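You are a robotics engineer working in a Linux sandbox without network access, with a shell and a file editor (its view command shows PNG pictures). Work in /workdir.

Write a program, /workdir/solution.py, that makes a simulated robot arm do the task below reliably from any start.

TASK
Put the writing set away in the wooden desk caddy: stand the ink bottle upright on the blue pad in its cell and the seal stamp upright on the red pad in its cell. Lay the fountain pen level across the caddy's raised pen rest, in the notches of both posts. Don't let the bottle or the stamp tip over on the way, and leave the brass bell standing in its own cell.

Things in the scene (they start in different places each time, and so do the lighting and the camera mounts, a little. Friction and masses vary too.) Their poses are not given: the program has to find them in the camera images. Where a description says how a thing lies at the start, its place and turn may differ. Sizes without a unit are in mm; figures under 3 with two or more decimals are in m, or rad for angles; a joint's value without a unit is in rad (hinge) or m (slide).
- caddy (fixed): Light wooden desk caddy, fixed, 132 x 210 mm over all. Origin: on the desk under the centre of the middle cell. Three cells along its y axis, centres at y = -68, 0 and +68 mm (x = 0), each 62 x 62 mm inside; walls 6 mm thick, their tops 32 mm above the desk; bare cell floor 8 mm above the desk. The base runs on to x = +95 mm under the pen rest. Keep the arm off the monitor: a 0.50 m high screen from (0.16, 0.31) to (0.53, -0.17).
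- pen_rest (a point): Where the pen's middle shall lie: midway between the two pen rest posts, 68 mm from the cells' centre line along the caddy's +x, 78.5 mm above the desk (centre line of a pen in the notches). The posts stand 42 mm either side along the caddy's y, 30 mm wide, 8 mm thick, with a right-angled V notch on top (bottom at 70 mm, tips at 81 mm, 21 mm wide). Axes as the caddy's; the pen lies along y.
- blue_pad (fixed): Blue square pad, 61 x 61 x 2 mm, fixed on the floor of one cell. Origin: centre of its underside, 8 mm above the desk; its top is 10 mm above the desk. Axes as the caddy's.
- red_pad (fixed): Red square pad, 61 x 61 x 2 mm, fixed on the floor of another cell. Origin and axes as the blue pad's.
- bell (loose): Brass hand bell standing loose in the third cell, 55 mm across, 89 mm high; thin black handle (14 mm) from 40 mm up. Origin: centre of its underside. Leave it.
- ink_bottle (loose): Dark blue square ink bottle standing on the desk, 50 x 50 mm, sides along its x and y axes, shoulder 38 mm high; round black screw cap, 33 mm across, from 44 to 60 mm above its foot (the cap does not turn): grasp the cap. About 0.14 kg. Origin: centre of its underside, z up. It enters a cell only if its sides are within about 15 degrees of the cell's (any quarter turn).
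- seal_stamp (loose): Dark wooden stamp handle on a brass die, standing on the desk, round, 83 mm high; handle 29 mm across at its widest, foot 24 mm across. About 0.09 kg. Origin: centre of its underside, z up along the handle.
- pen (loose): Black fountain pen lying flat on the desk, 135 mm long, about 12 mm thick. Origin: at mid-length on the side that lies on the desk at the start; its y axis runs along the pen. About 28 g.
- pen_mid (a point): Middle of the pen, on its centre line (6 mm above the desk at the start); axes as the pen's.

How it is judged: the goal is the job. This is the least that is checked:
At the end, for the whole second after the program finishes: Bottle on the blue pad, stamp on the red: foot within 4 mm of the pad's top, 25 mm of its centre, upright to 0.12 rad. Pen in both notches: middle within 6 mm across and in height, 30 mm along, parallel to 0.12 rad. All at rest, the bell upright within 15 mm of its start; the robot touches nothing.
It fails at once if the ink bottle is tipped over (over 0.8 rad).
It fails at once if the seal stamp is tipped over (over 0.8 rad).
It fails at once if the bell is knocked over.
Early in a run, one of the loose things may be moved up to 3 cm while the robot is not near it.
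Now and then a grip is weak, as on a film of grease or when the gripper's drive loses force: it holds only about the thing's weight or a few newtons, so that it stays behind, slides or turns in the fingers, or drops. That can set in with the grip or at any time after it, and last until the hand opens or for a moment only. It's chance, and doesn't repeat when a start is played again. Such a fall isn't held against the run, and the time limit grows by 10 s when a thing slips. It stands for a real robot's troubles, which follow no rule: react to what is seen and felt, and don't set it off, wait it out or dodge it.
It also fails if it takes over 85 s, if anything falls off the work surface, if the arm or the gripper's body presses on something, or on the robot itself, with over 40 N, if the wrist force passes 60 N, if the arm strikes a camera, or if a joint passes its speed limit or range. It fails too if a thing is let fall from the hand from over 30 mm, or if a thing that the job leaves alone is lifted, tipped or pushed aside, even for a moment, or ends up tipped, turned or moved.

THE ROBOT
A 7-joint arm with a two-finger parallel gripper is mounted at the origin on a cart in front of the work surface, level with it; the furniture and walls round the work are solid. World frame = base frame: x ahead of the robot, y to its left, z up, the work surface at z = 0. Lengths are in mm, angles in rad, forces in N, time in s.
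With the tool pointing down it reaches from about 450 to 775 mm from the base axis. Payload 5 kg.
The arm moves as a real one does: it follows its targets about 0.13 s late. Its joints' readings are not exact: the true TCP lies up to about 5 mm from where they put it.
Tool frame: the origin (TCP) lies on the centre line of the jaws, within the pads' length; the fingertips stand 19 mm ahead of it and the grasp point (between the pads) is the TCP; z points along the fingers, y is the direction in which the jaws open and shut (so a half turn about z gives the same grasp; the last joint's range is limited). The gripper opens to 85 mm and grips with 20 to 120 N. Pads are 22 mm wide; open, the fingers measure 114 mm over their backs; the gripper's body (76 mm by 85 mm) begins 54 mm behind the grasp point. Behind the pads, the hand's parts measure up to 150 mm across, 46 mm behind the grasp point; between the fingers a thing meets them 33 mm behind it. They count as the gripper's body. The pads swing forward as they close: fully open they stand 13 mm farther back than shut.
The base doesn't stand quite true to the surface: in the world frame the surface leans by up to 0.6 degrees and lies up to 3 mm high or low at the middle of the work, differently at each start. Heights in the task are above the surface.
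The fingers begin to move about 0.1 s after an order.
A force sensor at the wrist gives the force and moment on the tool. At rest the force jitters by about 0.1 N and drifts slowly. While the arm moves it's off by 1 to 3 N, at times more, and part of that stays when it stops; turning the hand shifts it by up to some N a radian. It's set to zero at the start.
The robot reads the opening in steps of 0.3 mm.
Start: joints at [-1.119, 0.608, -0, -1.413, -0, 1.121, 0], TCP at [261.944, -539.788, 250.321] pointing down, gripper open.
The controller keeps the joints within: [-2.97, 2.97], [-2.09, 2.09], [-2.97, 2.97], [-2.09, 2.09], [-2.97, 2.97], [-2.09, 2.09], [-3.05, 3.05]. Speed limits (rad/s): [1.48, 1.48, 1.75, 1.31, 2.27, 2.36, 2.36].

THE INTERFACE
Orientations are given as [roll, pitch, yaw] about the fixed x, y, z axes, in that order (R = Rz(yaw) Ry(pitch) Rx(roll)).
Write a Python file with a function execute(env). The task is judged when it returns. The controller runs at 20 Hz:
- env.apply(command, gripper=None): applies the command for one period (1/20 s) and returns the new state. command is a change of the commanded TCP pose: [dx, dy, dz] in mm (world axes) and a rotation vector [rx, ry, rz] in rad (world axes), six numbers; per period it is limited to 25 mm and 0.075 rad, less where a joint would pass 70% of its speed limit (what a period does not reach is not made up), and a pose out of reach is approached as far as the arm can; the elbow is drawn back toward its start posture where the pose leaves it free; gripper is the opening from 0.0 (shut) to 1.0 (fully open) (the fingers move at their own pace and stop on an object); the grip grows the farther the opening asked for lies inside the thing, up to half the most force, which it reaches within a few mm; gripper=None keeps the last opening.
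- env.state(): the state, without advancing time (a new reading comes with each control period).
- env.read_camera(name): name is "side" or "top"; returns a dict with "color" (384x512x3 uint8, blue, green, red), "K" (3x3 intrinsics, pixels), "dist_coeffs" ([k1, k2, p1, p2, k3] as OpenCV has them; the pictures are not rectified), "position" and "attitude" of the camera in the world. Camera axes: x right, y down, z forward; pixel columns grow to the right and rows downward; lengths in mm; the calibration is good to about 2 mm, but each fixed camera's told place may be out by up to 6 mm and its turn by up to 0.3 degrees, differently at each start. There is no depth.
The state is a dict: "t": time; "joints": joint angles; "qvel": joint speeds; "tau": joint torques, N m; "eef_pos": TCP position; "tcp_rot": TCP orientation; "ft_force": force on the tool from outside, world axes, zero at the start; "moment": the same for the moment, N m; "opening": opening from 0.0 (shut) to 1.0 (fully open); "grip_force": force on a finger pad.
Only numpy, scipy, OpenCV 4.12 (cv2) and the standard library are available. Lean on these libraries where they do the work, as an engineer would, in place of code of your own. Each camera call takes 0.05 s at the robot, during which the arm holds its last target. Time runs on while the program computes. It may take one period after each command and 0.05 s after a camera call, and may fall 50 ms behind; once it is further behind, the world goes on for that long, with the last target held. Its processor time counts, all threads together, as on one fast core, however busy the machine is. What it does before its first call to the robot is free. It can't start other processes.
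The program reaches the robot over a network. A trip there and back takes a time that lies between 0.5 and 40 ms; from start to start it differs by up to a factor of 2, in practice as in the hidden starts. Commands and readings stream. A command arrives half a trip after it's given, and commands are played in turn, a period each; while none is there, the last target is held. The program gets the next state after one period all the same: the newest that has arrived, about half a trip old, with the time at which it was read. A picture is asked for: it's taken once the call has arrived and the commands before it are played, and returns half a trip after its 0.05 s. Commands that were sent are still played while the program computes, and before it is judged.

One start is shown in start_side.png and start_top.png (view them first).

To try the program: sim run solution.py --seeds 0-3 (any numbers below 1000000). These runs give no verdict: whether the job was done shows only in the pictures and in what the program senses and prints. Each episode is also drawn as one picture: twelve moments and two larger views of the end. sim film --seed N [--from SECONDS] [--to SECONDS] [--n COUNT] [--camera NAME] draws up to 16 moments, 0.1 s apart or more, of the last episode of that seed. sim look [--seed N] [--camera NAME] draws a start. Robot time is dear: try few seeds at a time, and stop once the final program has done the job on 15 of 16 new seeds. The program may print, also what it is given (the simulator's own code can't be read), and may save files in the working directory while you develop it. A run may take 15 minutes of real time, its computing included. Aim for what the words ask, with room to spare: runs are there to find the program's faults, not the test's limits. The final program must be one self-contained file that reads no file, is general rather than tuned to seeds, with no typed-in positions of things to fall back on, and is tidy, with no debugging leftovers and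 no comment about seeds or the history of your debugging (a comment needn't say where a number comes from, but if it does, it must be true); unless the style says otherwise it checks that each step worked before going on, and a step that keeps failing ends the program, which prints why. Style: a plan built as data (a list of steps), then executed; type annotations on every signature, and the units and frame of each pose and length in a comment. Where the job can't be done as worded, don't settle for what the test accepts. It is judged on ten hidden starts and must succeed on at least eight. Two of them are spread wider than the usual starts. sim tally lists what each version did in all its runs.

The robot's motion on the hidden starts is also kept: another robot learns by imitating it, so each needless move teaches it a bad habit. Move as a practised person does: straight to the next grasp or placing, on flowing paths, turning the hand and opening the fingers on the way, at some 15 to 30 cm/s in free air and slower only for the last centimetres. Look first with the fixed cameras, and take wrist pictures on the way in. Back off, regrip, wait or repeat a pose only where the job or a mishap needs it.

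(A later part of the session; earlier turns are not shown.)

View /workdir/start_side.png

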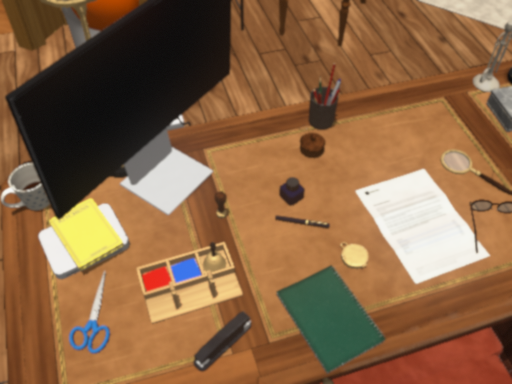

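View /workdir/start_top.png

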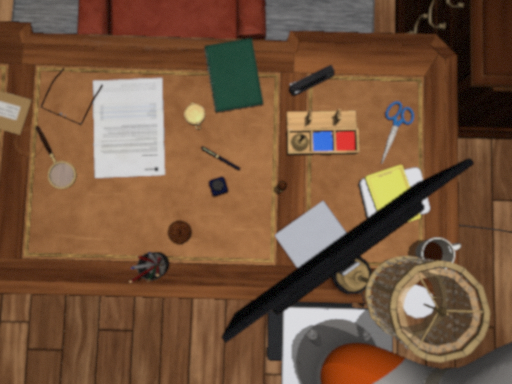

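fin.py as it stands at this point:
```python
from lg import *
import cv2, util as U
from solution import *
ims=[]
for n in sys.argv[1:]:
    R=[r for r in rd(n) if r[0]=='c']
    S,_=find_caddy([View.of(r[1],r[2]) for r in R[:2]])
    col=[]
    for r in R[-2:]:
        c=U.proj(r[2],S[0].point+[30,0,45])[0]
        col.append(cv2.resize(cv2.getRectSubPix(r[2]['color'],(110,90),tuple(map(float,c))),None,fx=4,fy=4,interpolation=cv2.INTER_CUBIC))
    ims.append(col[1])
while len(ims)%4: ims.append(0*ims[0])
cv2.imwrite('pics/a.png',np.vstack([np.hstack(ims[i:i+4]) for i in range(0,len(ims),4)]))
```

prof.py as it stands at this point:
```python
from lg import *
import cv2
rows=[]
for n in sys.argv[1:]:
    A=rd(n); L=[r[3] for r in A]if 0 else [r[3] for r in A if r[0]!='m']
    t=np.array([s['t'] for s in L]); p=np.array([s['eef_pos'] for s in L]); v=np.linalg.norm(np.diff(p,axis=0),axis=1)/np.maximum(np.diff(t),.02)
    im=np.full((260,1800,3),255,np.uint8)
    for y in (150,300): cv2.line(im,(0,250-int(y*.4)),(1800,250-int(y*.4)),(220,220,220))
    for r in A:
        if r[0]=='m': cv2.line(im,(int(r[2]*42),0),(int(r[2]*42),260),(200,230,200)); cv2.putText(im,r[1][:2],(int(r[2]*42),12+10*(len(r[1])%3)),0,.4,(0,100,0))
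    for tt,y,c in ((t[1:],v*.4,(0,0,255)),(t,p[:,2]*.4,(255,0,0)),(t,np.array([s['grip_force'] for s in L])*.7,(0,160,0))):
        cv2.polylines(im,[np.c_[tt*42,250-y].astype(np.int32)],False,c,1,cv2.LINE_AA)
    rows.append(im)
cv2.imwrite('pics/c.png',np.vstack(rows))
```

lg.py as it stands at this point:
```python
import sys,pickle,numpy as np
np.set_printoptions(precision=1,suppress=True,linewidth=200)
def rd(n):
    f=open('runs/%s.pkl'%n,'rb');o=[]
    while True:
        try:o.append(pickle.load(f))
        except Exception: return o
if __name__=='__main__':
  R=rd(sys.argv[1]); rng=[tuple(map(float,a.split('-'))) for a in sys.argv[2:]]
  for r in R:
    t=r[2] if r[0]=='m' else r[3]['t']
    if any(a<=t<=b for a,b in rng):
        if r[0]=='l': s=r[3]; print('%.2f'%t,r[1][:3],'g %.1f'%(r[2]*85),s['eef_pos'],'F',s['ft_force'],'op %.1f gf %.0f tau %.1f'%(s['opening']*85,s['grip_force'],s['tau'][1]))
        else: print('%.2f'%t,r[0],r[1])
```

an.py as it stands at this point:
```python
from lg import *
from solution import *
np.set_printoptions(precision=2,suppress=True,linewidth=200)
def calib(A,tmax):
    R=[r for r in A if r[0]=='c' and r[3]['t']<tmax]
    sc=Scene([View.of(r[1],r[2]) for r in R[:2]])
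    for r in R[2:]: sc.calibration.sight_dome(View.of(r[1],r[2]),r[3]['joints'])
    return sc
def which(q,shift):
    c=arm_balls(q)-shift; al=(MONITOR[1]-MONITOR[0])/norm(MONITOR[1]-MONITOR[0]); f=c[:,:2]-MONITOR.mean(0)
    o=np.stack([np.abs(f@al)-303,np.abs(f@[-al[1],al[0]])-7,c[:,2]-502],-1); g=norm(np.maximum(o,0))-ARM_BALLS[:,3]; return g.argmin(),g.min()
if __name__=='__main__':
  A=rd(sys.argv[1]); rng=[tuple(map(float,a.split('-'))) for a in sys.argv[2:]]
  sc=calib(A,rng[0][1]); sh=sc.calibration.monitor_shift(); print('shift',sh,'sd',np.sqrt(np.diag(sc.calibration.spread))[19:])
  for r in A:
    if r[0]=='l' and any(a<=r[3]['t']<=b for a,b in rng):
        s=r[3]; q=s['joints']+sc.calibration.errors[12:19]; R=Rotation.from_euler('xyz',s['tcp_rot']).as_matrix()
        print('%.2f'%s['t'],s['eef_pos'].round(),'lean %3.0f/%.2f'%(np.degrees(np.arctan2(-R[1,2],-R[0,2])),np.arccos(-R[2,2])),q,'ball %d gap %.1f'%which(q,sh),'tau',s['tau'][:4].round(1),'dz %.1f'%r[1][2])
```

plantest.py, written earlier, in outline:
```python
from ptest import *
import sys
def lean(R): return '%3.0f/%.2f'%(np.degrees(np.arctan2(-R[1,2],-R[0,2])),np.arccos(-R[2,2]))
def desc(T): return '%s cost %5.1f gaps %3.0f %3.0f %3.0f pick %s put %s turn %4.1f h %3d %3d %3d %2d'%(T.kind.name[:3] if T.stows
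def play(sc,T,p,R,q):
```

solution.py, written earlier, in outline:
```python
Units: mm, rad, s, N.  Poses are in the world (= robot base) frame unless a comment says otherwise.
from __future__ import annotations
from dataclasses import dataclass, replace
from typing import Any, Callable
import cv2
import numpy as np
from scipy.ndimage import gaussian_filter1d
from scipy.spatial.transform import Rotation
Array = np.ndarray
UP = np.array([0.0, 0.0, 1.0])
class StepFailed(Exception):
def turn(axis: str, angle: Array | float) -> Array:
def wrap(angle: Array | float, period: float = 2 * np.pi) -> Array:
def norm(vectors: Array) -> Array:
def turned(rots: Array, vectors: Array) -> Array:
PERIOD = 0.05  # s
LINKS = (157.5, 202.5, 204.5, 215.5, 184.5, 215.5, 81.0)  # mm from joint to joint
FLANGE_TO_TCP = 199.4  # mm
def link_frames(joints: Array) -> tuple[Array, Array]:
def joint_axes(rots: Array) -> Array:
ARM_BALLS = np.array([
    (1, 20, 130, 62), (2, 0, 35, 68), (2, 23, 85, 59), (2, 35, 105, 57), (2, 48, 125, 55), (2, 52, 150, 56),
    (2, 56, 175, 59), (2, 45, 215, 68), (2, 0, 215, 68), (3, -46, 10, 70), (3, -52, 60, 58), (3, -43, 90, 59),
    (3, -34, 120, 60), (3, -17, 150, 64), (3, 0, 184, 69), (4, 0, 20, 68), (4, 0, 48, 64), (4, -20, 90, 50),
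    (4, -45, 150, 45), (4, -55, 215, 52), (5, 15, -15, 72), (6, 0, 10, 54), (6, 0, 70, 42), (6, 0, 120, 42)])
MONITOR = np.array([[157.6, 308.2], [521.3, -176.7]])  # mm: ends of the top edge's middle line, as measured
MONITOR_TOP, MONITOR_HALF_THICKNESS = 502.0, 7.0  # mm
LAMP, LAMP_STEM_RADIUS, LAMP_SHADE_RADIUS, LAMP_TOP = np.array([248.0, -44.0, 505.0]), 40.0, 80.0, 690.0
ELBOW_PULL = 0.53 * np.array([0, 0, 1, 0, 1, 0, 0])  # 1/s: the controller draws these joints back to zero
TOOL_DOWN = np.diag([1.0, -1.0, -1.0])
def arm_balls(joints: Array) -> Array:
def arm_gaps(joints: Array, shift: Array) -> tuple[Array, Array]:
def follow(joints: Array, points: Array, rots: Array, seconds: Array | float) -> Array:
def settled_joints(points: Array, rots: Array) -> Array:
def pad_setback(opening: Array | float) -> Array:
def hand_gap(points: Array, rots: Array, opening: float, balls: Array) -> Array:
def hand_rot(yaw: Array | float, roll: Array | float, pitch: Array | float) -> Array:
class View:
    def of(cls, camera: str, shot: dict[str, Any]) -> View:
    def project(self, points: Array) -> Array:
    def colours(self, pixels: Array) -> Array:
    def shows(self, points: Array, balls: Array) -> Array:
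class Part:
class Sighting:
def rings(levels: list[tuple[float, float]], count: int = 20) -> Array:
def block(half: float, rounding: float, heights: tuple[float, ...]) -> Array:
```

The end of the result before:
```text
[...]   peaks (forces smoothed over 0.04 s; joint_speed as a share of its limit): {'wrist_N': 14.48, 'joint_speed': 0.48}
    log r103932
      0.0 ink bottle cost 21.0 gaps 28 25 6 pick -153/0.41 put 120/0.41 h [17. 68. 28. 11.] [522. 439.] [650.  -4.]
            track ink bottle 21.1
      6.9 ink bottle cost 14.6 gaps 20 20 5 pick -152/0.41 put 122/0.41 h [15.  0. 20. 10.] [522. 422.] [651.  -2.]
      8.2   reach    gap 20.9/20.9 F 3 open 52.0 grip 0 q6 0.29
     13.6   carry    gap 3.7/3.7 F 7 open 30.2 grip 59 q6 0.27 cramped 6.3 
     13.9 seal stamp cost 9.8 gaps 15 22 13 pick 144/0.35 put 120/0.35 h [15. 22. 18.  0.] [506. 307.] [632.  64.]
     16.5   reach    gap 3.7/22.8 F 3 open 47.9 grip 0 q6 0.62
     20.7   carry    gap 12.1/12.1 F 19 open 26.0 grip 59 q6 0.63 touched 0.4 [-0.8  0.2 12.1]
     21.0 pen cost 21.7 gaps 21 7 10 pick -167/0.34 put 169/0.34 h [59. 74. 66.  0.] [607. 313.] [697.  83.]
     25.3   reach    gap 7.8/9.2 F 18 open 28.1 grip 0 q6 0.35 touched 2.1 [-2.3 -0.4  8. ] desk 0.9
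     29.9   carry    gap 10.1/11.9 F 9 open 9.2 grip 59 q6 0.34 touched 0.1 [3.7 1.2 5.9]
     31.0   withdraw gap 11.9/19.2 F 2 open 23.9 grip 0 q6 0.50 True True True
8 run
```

```bash
cd /workdir && python3 fin.py r121543 r134927 r138052 r105754 r71125 r158345 r47147 r103932; python3 prof.py r121543 r134927 r138052 r105754; python3 lg.py r121543 18.9-20.3 | cut -c1-130; python3 lg.py r138052 30-33 | awk '$(NF-2)<55' | cut -c1-130;  python3 lg.py r134927 29-32.5 | awk '$(NF-2)<55' | cut -c1-130
```

View /workdir/pics/a.png

View /workdir/pics/c.png

```text
18.93 [ 0.   0.  -0.8] g 21.0 [569.9  45.6  87.9] F [-0.3  0.  -0.5] op 27.2 gf 21 tau -60.5
18.98 [ 0.   0.  -0.8] g 21.0 [569.9  45.6  87.1] F [-0.3  0.5 -0.3] op 27.2 gf 21 tau -60.6
19.03 [ 0.   0.  -0.8] g 21.0 [569.9  45.6  86.4] F [-0.3 -0.2 -0.1] op 27.2 gf 21 tau -60.6
19.08 [ 0.   0.  -0.5] g 21.0 [569.9  45.6  85.6] F [-0.3  0.1 -0.2] op 27.2 gf 21 tau -61.0
19.13 [ 0.   0.  -0.5] g 21.0 [569.9  45.6  84.9] F [-0.2  0.3 -0. ] op 27.2 gf 21 tau -61.3
19.18 [ 0.   0.  -0.5] g 21.0 [569.9  45.6  84.3] F [ 0.1  0.4 -0.5] op 27.2 gf 21 tau -61.1
19.23 [ 0.   0.  -0.5] g 21.0 [569.9  45.6  83.8] F [ 0.1  0.5 -0.8] op 27.2 gf 21 tau -60.9
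19.28 [ 0.   0.  -0.5] g 21.0 [569.9  45.6  83.4] F [ 0.2  0.2 -0.3] op 27.2 gf 21 tau -60.8
19.33 [ 0.   0.  -0.5] g 21.0 [569.9  45.6  82.9] F [ 0.   0.3 -0.2] op 27.2 gf 21 tau -60.8
19.38 [ 0.   0.  -0.5] g 21.0 [569.9  45.6  82.4] F [ 0.2  0.4 -0.5] op 27.2 gf 21 tau -60.8
19.43 [ 0.   0.  -0.5] g 21.0 [569.9  45.6  82. ] F [0.2 1.1 2.1] op 27.2 gf 21 tau -59.6
19.48 [ 0.   0.  -0.5] g 21.0 [569.9  45.6  81.6] F [-0.4  0.5  2.3] op 27.2 gf 21 tau -59.4
19.53 [ 0.   0.  -0.5] g 21.0 [569.9  45.6  81.2] F [-0.3  0.   2.7] op 27.2 gf 21 tau -59.5
19.58 [ 0.   0.  -0.5] g 21.0 [570.   45.6  80.7] F [0.1 0.2 2.6] op 27.2 gf 21 tau -59.5
19.63 [ 0.   0.  -0.5] g 21.0 [570.   45.6  80.3] F [0.1 0.4 2.4] op 27.2 gf 21 tau -59.5
19.68 [ 0.   0.  -0.5] g 21.0 [570.   45.6  79.8] F [-0.3  1.   2.8] op 27.2 gf 21 tau -59.5
19.73 [ 0.   0.  -0.5] g 21.0 [570.   45.6  79.4] F [0.1 0.7 2.7] op 27.2 gf 21 tau -59.5
19.78 [ 0.   0.  -0.5] g 21.0 [570.   45.6  78.9] F [0.1 0.7 2.6] op 27.2 gf 21 tau -59.6
19.83 [ 0.   0.  -0.4] g 21.0 [570.   45.6  78.5] F [0.1 0.3 2.8] op 27.2 gf 21 tau -59.7
19.88 [0. 0. 0.] g 21.0 [570.   45.6  78. ] F [0.3 0.3 2.5] op 27.2 gf 21 tau -60.3
19.93 [0. 0. 0.] g 21.0 [569.9  45.6  77.7] F [0.2 0.3 2.9] op 27.2 gf 21 tau -60.5
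19.98 [0. 0. 0.] g 21.0 [569.9  45.6  77.6] F [-0.   0.4  2.7] op 27.2 gf 21 tau -60.1
19.98 m release
20.03 [0. 0. 0.] g 33.0 [570.   45.6  77.5] F [-0.   0.4  2.7] op 27.2 gf 21 tau -59.9
20.08 [0. 0. 0.] g 37.0 [569.9  45.6  77.4] F [-0.3  0.4  2.8] op 27.2 gf 21 tau -59.8
20.13 [0. 0. 0.] g 41.0 [569.9  45.6  77.4] F [-0.2  0.4  0.7] op 31.9 gf 0 tau -60.8
20.20 c top
20.26 c side
30.53 [ 4.7 -5.9  8.9] g 4.0 [490.3 332.4  64.9] F [-1.4  1.5 -0.8] op 11.2 gf 16 tau -64.2
30.58 [ 5.4 -6.8  9.2] g 4.0 [493.5 328.5  73.2] F [-0.4  1.3 -0.1] op 12.1 gf 2 tau -63.1
32.98 m release
30.80 [ 6.  -6.6 -1.9] g 4.0 [622.9 227.8 158.7] F [-0.5 -0.2  0.6] op 10.9 gf 22 tau -55.7
30.85 [ 6.  -6.6 -2.5] g 4.0 [628.9 221.1 157.6] F [-0.1 -0.6  0. ] op 11.2 gf 16 tau -55.5
30.90 [ 6.  -6.6 -2.9] g 4.0 [634.8 214.5 156. ] F [ 0.5 -1.   0.9] op 11.2 gf 16 tau -56.5
30.95 [ 5.9 -6.5 -3.3] g 4.0 [640.8 207.9 153.9] F [-0.  -0.8 -0.5] op 11.2 gf 15 tau -56.1
31.00 [ 5.5 -6.2 -3.7] g 4.0 [646.7 201.3 151.3] F [-0.5 -0.8 -0.9] op 11.2 gf 15 tau -57.2
31.05 [ 5.  -5.5 -4.1] g 4.0 [652.6 194.9 148.3] F [-0.  -0.2 -0.7] op 11.2 gf 15 tau -58.4
31.10 [ 4.1 -4.5 -4.7] g 4.0 [658.1 188.7 144.8] F [ 0.3  0.2 -0.1] op 11.2 gf 15 tau -59.7
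31.15 [ 3.  -3.4 -5.3] g 4.0 [663.2 183.  140.9] F [ 1.3  0.2 -0.5] op 11.2 gf 15 tau -60.9
31.20 [ 2.  -2.2 -5.7] g 4.0 [667.5 178.2 136.5] F [ 0.4 -0.4 -1. ] op 11.2 gf 15 tau -62.3
31.25 [ 1.1 -1.2 -5.7] g 4.0 [671.  174.3 131.5] F [-0.3  0.9 -1.2] op 11.2 gf 15 tau -63.9
31.30 [ 0.5 -0.5 -5.1] g 4.0 [673.5 171.5 126.2] F [ 0.  -0.7 -0.8] op 11.2 gf 15 tau -65.7
31.35 [ 0.1 -0.1 -3. ] g 4.0 [675.1 169.7 120.8] F [ 0.1 -0.4 -1.1] op 11.2 gf 15 tau -68.7
31.40 [ 0.  -0.  -2.7] g 4.0 [676.  168.6 116. ] F [ 0.1 -0.3 -1.8] op 11.2 gf 15 tau -70.2
31.45 [ 0.  -0.  -1.6] g 4.0 [676.5 168.  112.1] F [-0.4 -0.  -1.4] op 11.2 gf 15 tau -68.9
31.50 [ 0. -0. -1.] g 4.0 [676.7 167.7 109. ] F [-0.2 -0.3 -0.5] op 11.2 gf 15 tau -68.6
31.55 [ 0.  -0.  -0.7] g 4.0 [676.9 167.6 106.8] F [ 0.1 -0.2 -0.5] op 11.2 gf 15 tau -67.5
31.60 [ 0.  -0.  -0.7] g 4.0 [677.  167.5 105.3] F [ 0.1 -0.1 -0.6] op 11.2 gf 15 tau -66.0
31.65 [ 0.  -0.  -0.7] g 4.0 [677.  167.5 104.2] F [ 0.2 -0.2 -0.5] op 11.2 gf 15 tau -64.9
31.70 [ 0.  -0.  -0.7] g 4.0 [677.  167.5 103.3] F [ 0.   0.1 -0.1] op 11.2 gf 15 tau -64.4
31.75 [ 0.  -0.  -0.7] g 4.0 [677.1 167.5 102.4] F [-0.2 -0.4 -0.3] op 11.2 gf 15 tau -64.1
31.80 [ 0.  -0.  -0.7] g 4.0 [677.1 167.5 101.7] F [ 0.1 -0.2  0.1] op 11.2 gf 15 tau -64.0
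31.85 [ 0.  -0.  -0.7] g 4.0 [677.1 167.5 100.9] F [-0.2 -0.2  0.1] op 11.2 gf 15 tau -64.0
31.90 [ 0.  -0.  -0.7] g 4.0 [677.1 167.5 100.1] F [-0.2  0.1 -0.5] op 11.2 gf 15 tau -64.1
31.95 [ 0.  -0.  -0.7] g 4.0 [677.1 167.5  99.4] F [-0.  -0.1 -0.2] op 11.2 gf 15 tau -64.1
32.00 [ 0.  -0.  -0.7] g 4.0 [677.1 167.5  98.6] F [ 0.1  0.2 -0.4] op 11.2 gf 15 tau -64.1
32.05 [ 0.  -0.  -0.4] g 4.0 [677.1 167.5  97.9] F [-0.   0.1  0.1] op 11.2 gf 15 tau -64.5
32.10 [ 0.  -0.  -0.4] g 4.0 [677.1 167.5  97.2] F [-0.2  0.3 -0.3] op 11.2 gf 15 tau -64.8
32.15 [ 0.  -0.  -0.4] g 4.0 [677.1 167.5  96.6] F [ 0.2  0.1 -0.1] op 11.2 gf 15 tau -64.6
32.20 [ 0.  -0.  -0.4] g 4.0 [677.1 167.5  96.1] F [-0.2  0.2 -0.6] op 11.2 gf 15 tau -64.4
32.25 [ 0.  -0.  -0.4] g 4.0 [677.1 167.5  95.7] F [ 0.1  0.2 -0.3] op 11.2 gf 15 tau -64.4
32.30 [ 0.  -0.  -0.4] g 4.0 [677.1 167.5  95.2] F [-0.1  0.4  0.1] op 11.2 gf 15 tau -64.3
32.35 [ 0.  -0.  -0.4] g 4.0 [677.1 167.5  94.7] F [-1.5  0.   0.8] op 11.2 gf 15 tau -63.9
32.50 m release
```

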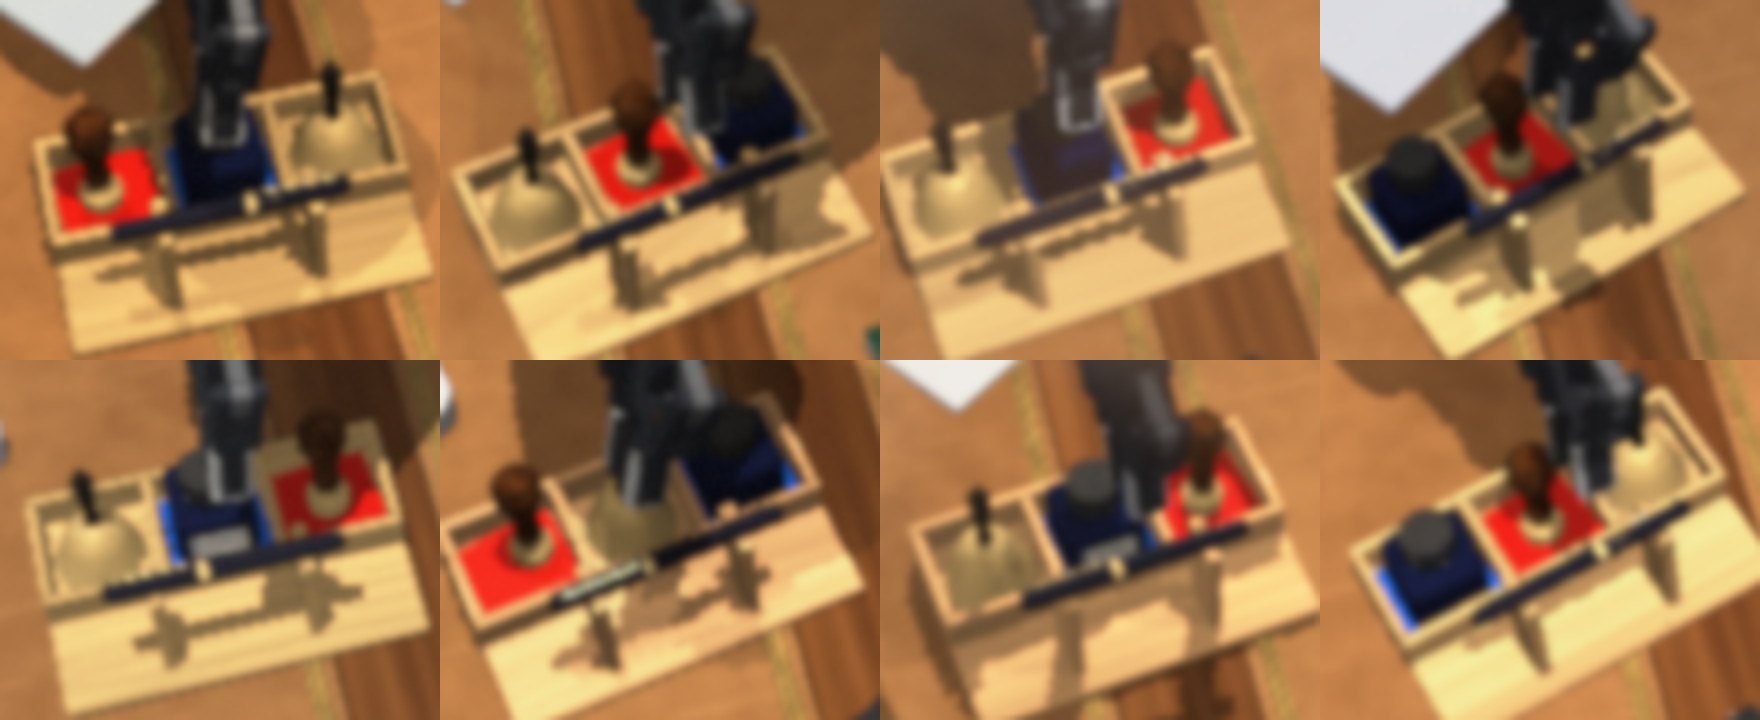

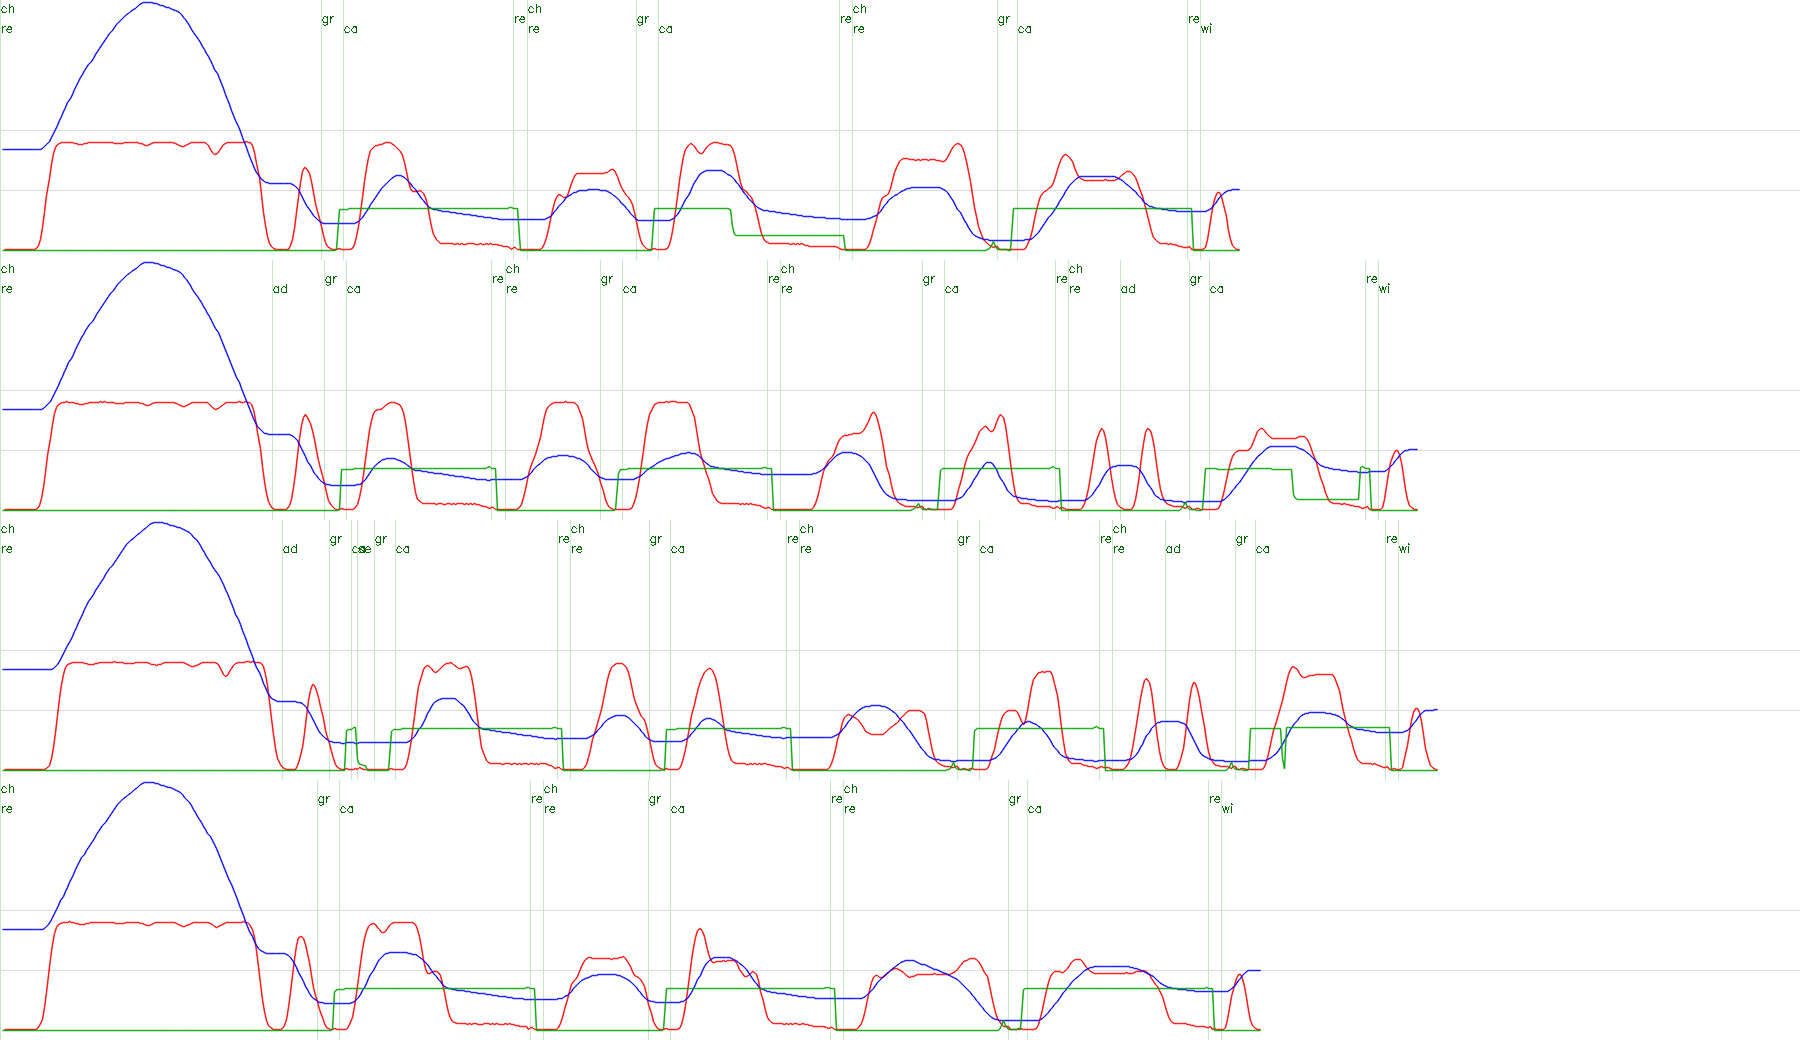

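```bash
cd /workdir && cat > x18.py <<'EOF'
from an import *
from plantest import desc
import solution as S
for n in sys.argv[1:]:
    A=rd(n); t0=[r[2] for r in A if r[0]=='m' and r[1]=='release'][1]+.4; sc=calib(A,t0)
    R=[r for r in A if r[0]=='c' and r[3]['t']<t0]
    sc.track(PEN,[View.of(r[1],r[2]) for r in R[2:4]],NO_BALLS)
    for K in (BOTTLE,STAMP): sc.stow(K)
    s=[r[3] for r in A if r[0]=='l' and r[3]['t']<t0][-1]
    p,Rr,q=s['eef_pos'],Rotation.from_euler('xyz',s['tcp_rot']).as_matrix(),s['joints']; sh=sc.calibration.monitor_shift()
    print(n,sc.pose(PEN),sc.home(PEN),q)
    for seed in range(4):
        m=pen_menu(sc); C=Chooser(sc,m,p,Rr,q,False); C.random=np.random.default_rng(seed); T=C.best(); lo,hi=np.transpose(m.ranges)
        pick=sc.lifted(sc.pose(PEN)[0])+T.pick_offset-T.pick_rot@T.held; put=sc.lifted(sc.home(PEN)[0])+T.put_offset-T.put_rot@T.held
        a=try_out(reach_routes(p[None],Rr[None],pick[None],T.pick_rot[None],sc.balls(),T.opening,T.heights[:1],T.heights[1:2]),q[None],sh,sc.balls(PEN),28,30)
        b=try_out(carry_routes(pick[None],T.pick_rot[None],put[None],T.put_rot[None],sc.balls(PEN),PEN,T.held[None],T.heights[2:3]),a.joints,sh,sc.balls(PEN),24,30)
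        print('  ',desc(T),lo+T.code[:-5]*(hi-lo),'q7 %.2f %.2f'%(a.joints[0,6],b.joints[0,6]),a.cost,b.cost)
EOF
OMP_NUM_THREADS=1 python3 x18.py r134927 r138052 r114613 r137578
```

```text
r134927 (array([618.07, 344.74,   0.  ]), np.float64(1.9103874844630544)) (array([685.71, 153.66,  72.5 ]), np.float64(0.22173646186565615)) [ 0.64  0.85 -0.3  -1.63 -0.53  0.52  1.6 ]
   pen cost  37.5 gaps  10   1   4 pick -142/0.28 put 159/0.49 turn -1.7 h  17   0 150  4 [ 0.27 21.   -0.09 -0.41  0.31] q7 0.32 1.93 [3.4] [5.97]
   pen cost  41.9 gaps   9  -0   3 pick -136/0.28 put 159/0.47 turn -1.7 h  73  12 155  0 [ 0.26 19.45 -0.12 -0.4   0.  ] q7 0.24 1.90 [4.87] [5.86]
   pen cost  41.6 gaps  11   0   5 pick -133/0.29 put 162/0.53 turn -1.7 h  75  70 155  4 [ 0.26 21.   -0.13 -0.47  0.84] q7 0.21 1.93 [5.28] [6.41]
   pen cost  48.7 gaps   7  -2   1 pick -137/0.26 put 165/0.53 turn -1.7 h  31   0  39  2 [ 0.24 20.91 -0.1  -0.48  0.86] q7 0.28 1.84 [3.84] [5.52]
r138052 (array([606.08, 252.49,   0.  ]), np.float64(2.157330280107161)) (array([691.13,  86.24,  72.5 ]), np.float64(0.09023761278784982)) [ 0.45  0.89 -0.16 -1.46 -0.23  0.74 -1.67]
   pen cost  32.5 gaps  15   4   5 pick -154/0.17 put 166/0.53 turn -2.0 h  29 260  62  3 [ 0.17 21.    0.02 -0.5   0.95] q7 -0.28 1.69 [4.77] [6.23]
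   pen cost  50.1 gaps  22   6   7 pick 159/0.36 put 160/0.50 turn -2.0 h  15   0 155  0 [ 0.21 20.5   0.3  -0.46  0.98] q7 -2.82 -1.26 [2.22] [32.96]
   pen cost  27.5 gaps  22   4   7 pick -167/0.19 put 165/0.51 turn -2.0 h  15 252 155  0 [ 0.17 21.    0.07 -0.49  0.12] q7 -0.23 1.77 [3.97] [5.82]
   pen cost  28.2 gaps  20   3   7 pick -169/0.18 put 165/0.52 turn -2.0 h  28 260 130  0 [ 0.17 20.07  0.07 -0.49  0.3 ] q7 -0.23 1.74 [3.94] [5.38]
r114613 (array([566.74, 358.34,   0.  ]), np.float64(2.3528361823228185)) (array([697.73, 112.3 ,  72.5 ]), np.float64(0.0590284862265847)) [ 0.49  0.86 -0.32 -1.56 -0.    0.55  0.91]
   pen cost  29.3 gaps  27   3   2 pick -175/0.18 put 166/0.49 turn -2.2 h  39   4 100  1 [ 0.14 21.    0.12 -0.47  0.85] q7 -0.04 1.82 [2.37] [4.99]
   pen cost  27.6 gaps  24   3   4 pick -179/0.20 put 166/0.51 turn -2.2 h  18   8 123  3 [ 0.15 20.6   0.14 -0.5   0.5 ] q7 -0.01 1.84 [1.89] [5.97]
   pen cost  27.1 gaps  23   2   3 pick -167/0.16 put 165/0.46 turn -2.2 h  15  14 136  0 [ 0.14 20.77  0.09 -0.44  0.14] q7 -0.07 1.83 [2.16] [4.98]
   pen cost  28.6 gaps  24   2   3 pick 179/0.20 put 167/0.51 turn -2.2 h  16   9  82  1 [ 0.14 21.    0.15 -0.49  0.89] q7 -0.01 1.81 [1.87] [5.53]
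r137578 (array([606.5 , 367.94,   0.  ]), np.float64(2.183446333751107)) (array([678.94,  81.44,  72.5 ]), np.float64(-0.012672699949738783)) [ 0.5   0.87 -0.18 -1.51 -0.27  0.69  1.46]
   pen cost  97.8 gaps   9  -5  -3 pick -140/0.24 put 145/0.44 turn -2.2 h  15   3 155  0 [ 0.24 21.   -0.02 -0.37  0.44] q7 0.07 2.03 [2.96] [5.65]
   pen cost  81.2 gaps  10  -4  -2 pick -138/0.25 put 143/0.43 turn -2.2 h  48   3 155  7 [ 0.25 21.   -0.03 -0.36  0.92] q7 0.05 2.04 [2.97] [5.56]
   pen cost 106.0 gaps  15  -6  -1 pick -131/0.24 put 145/0.42 turn -2.2 h  22  50 127  6 [ 0.23 21.   -0.06 -0.36  0.48] q7 -0.00 2.00 [3.43] [5.69]
   pen cost 177.1 gaps  14 -10  -3 pick -157/0.21 put 151/0.44 turn -2.2 h  19   0  44  0 [ 0.2  20.63  0.04 -0.39  0.49] q7 0.12 1.94 [2.16] [3.81]
```

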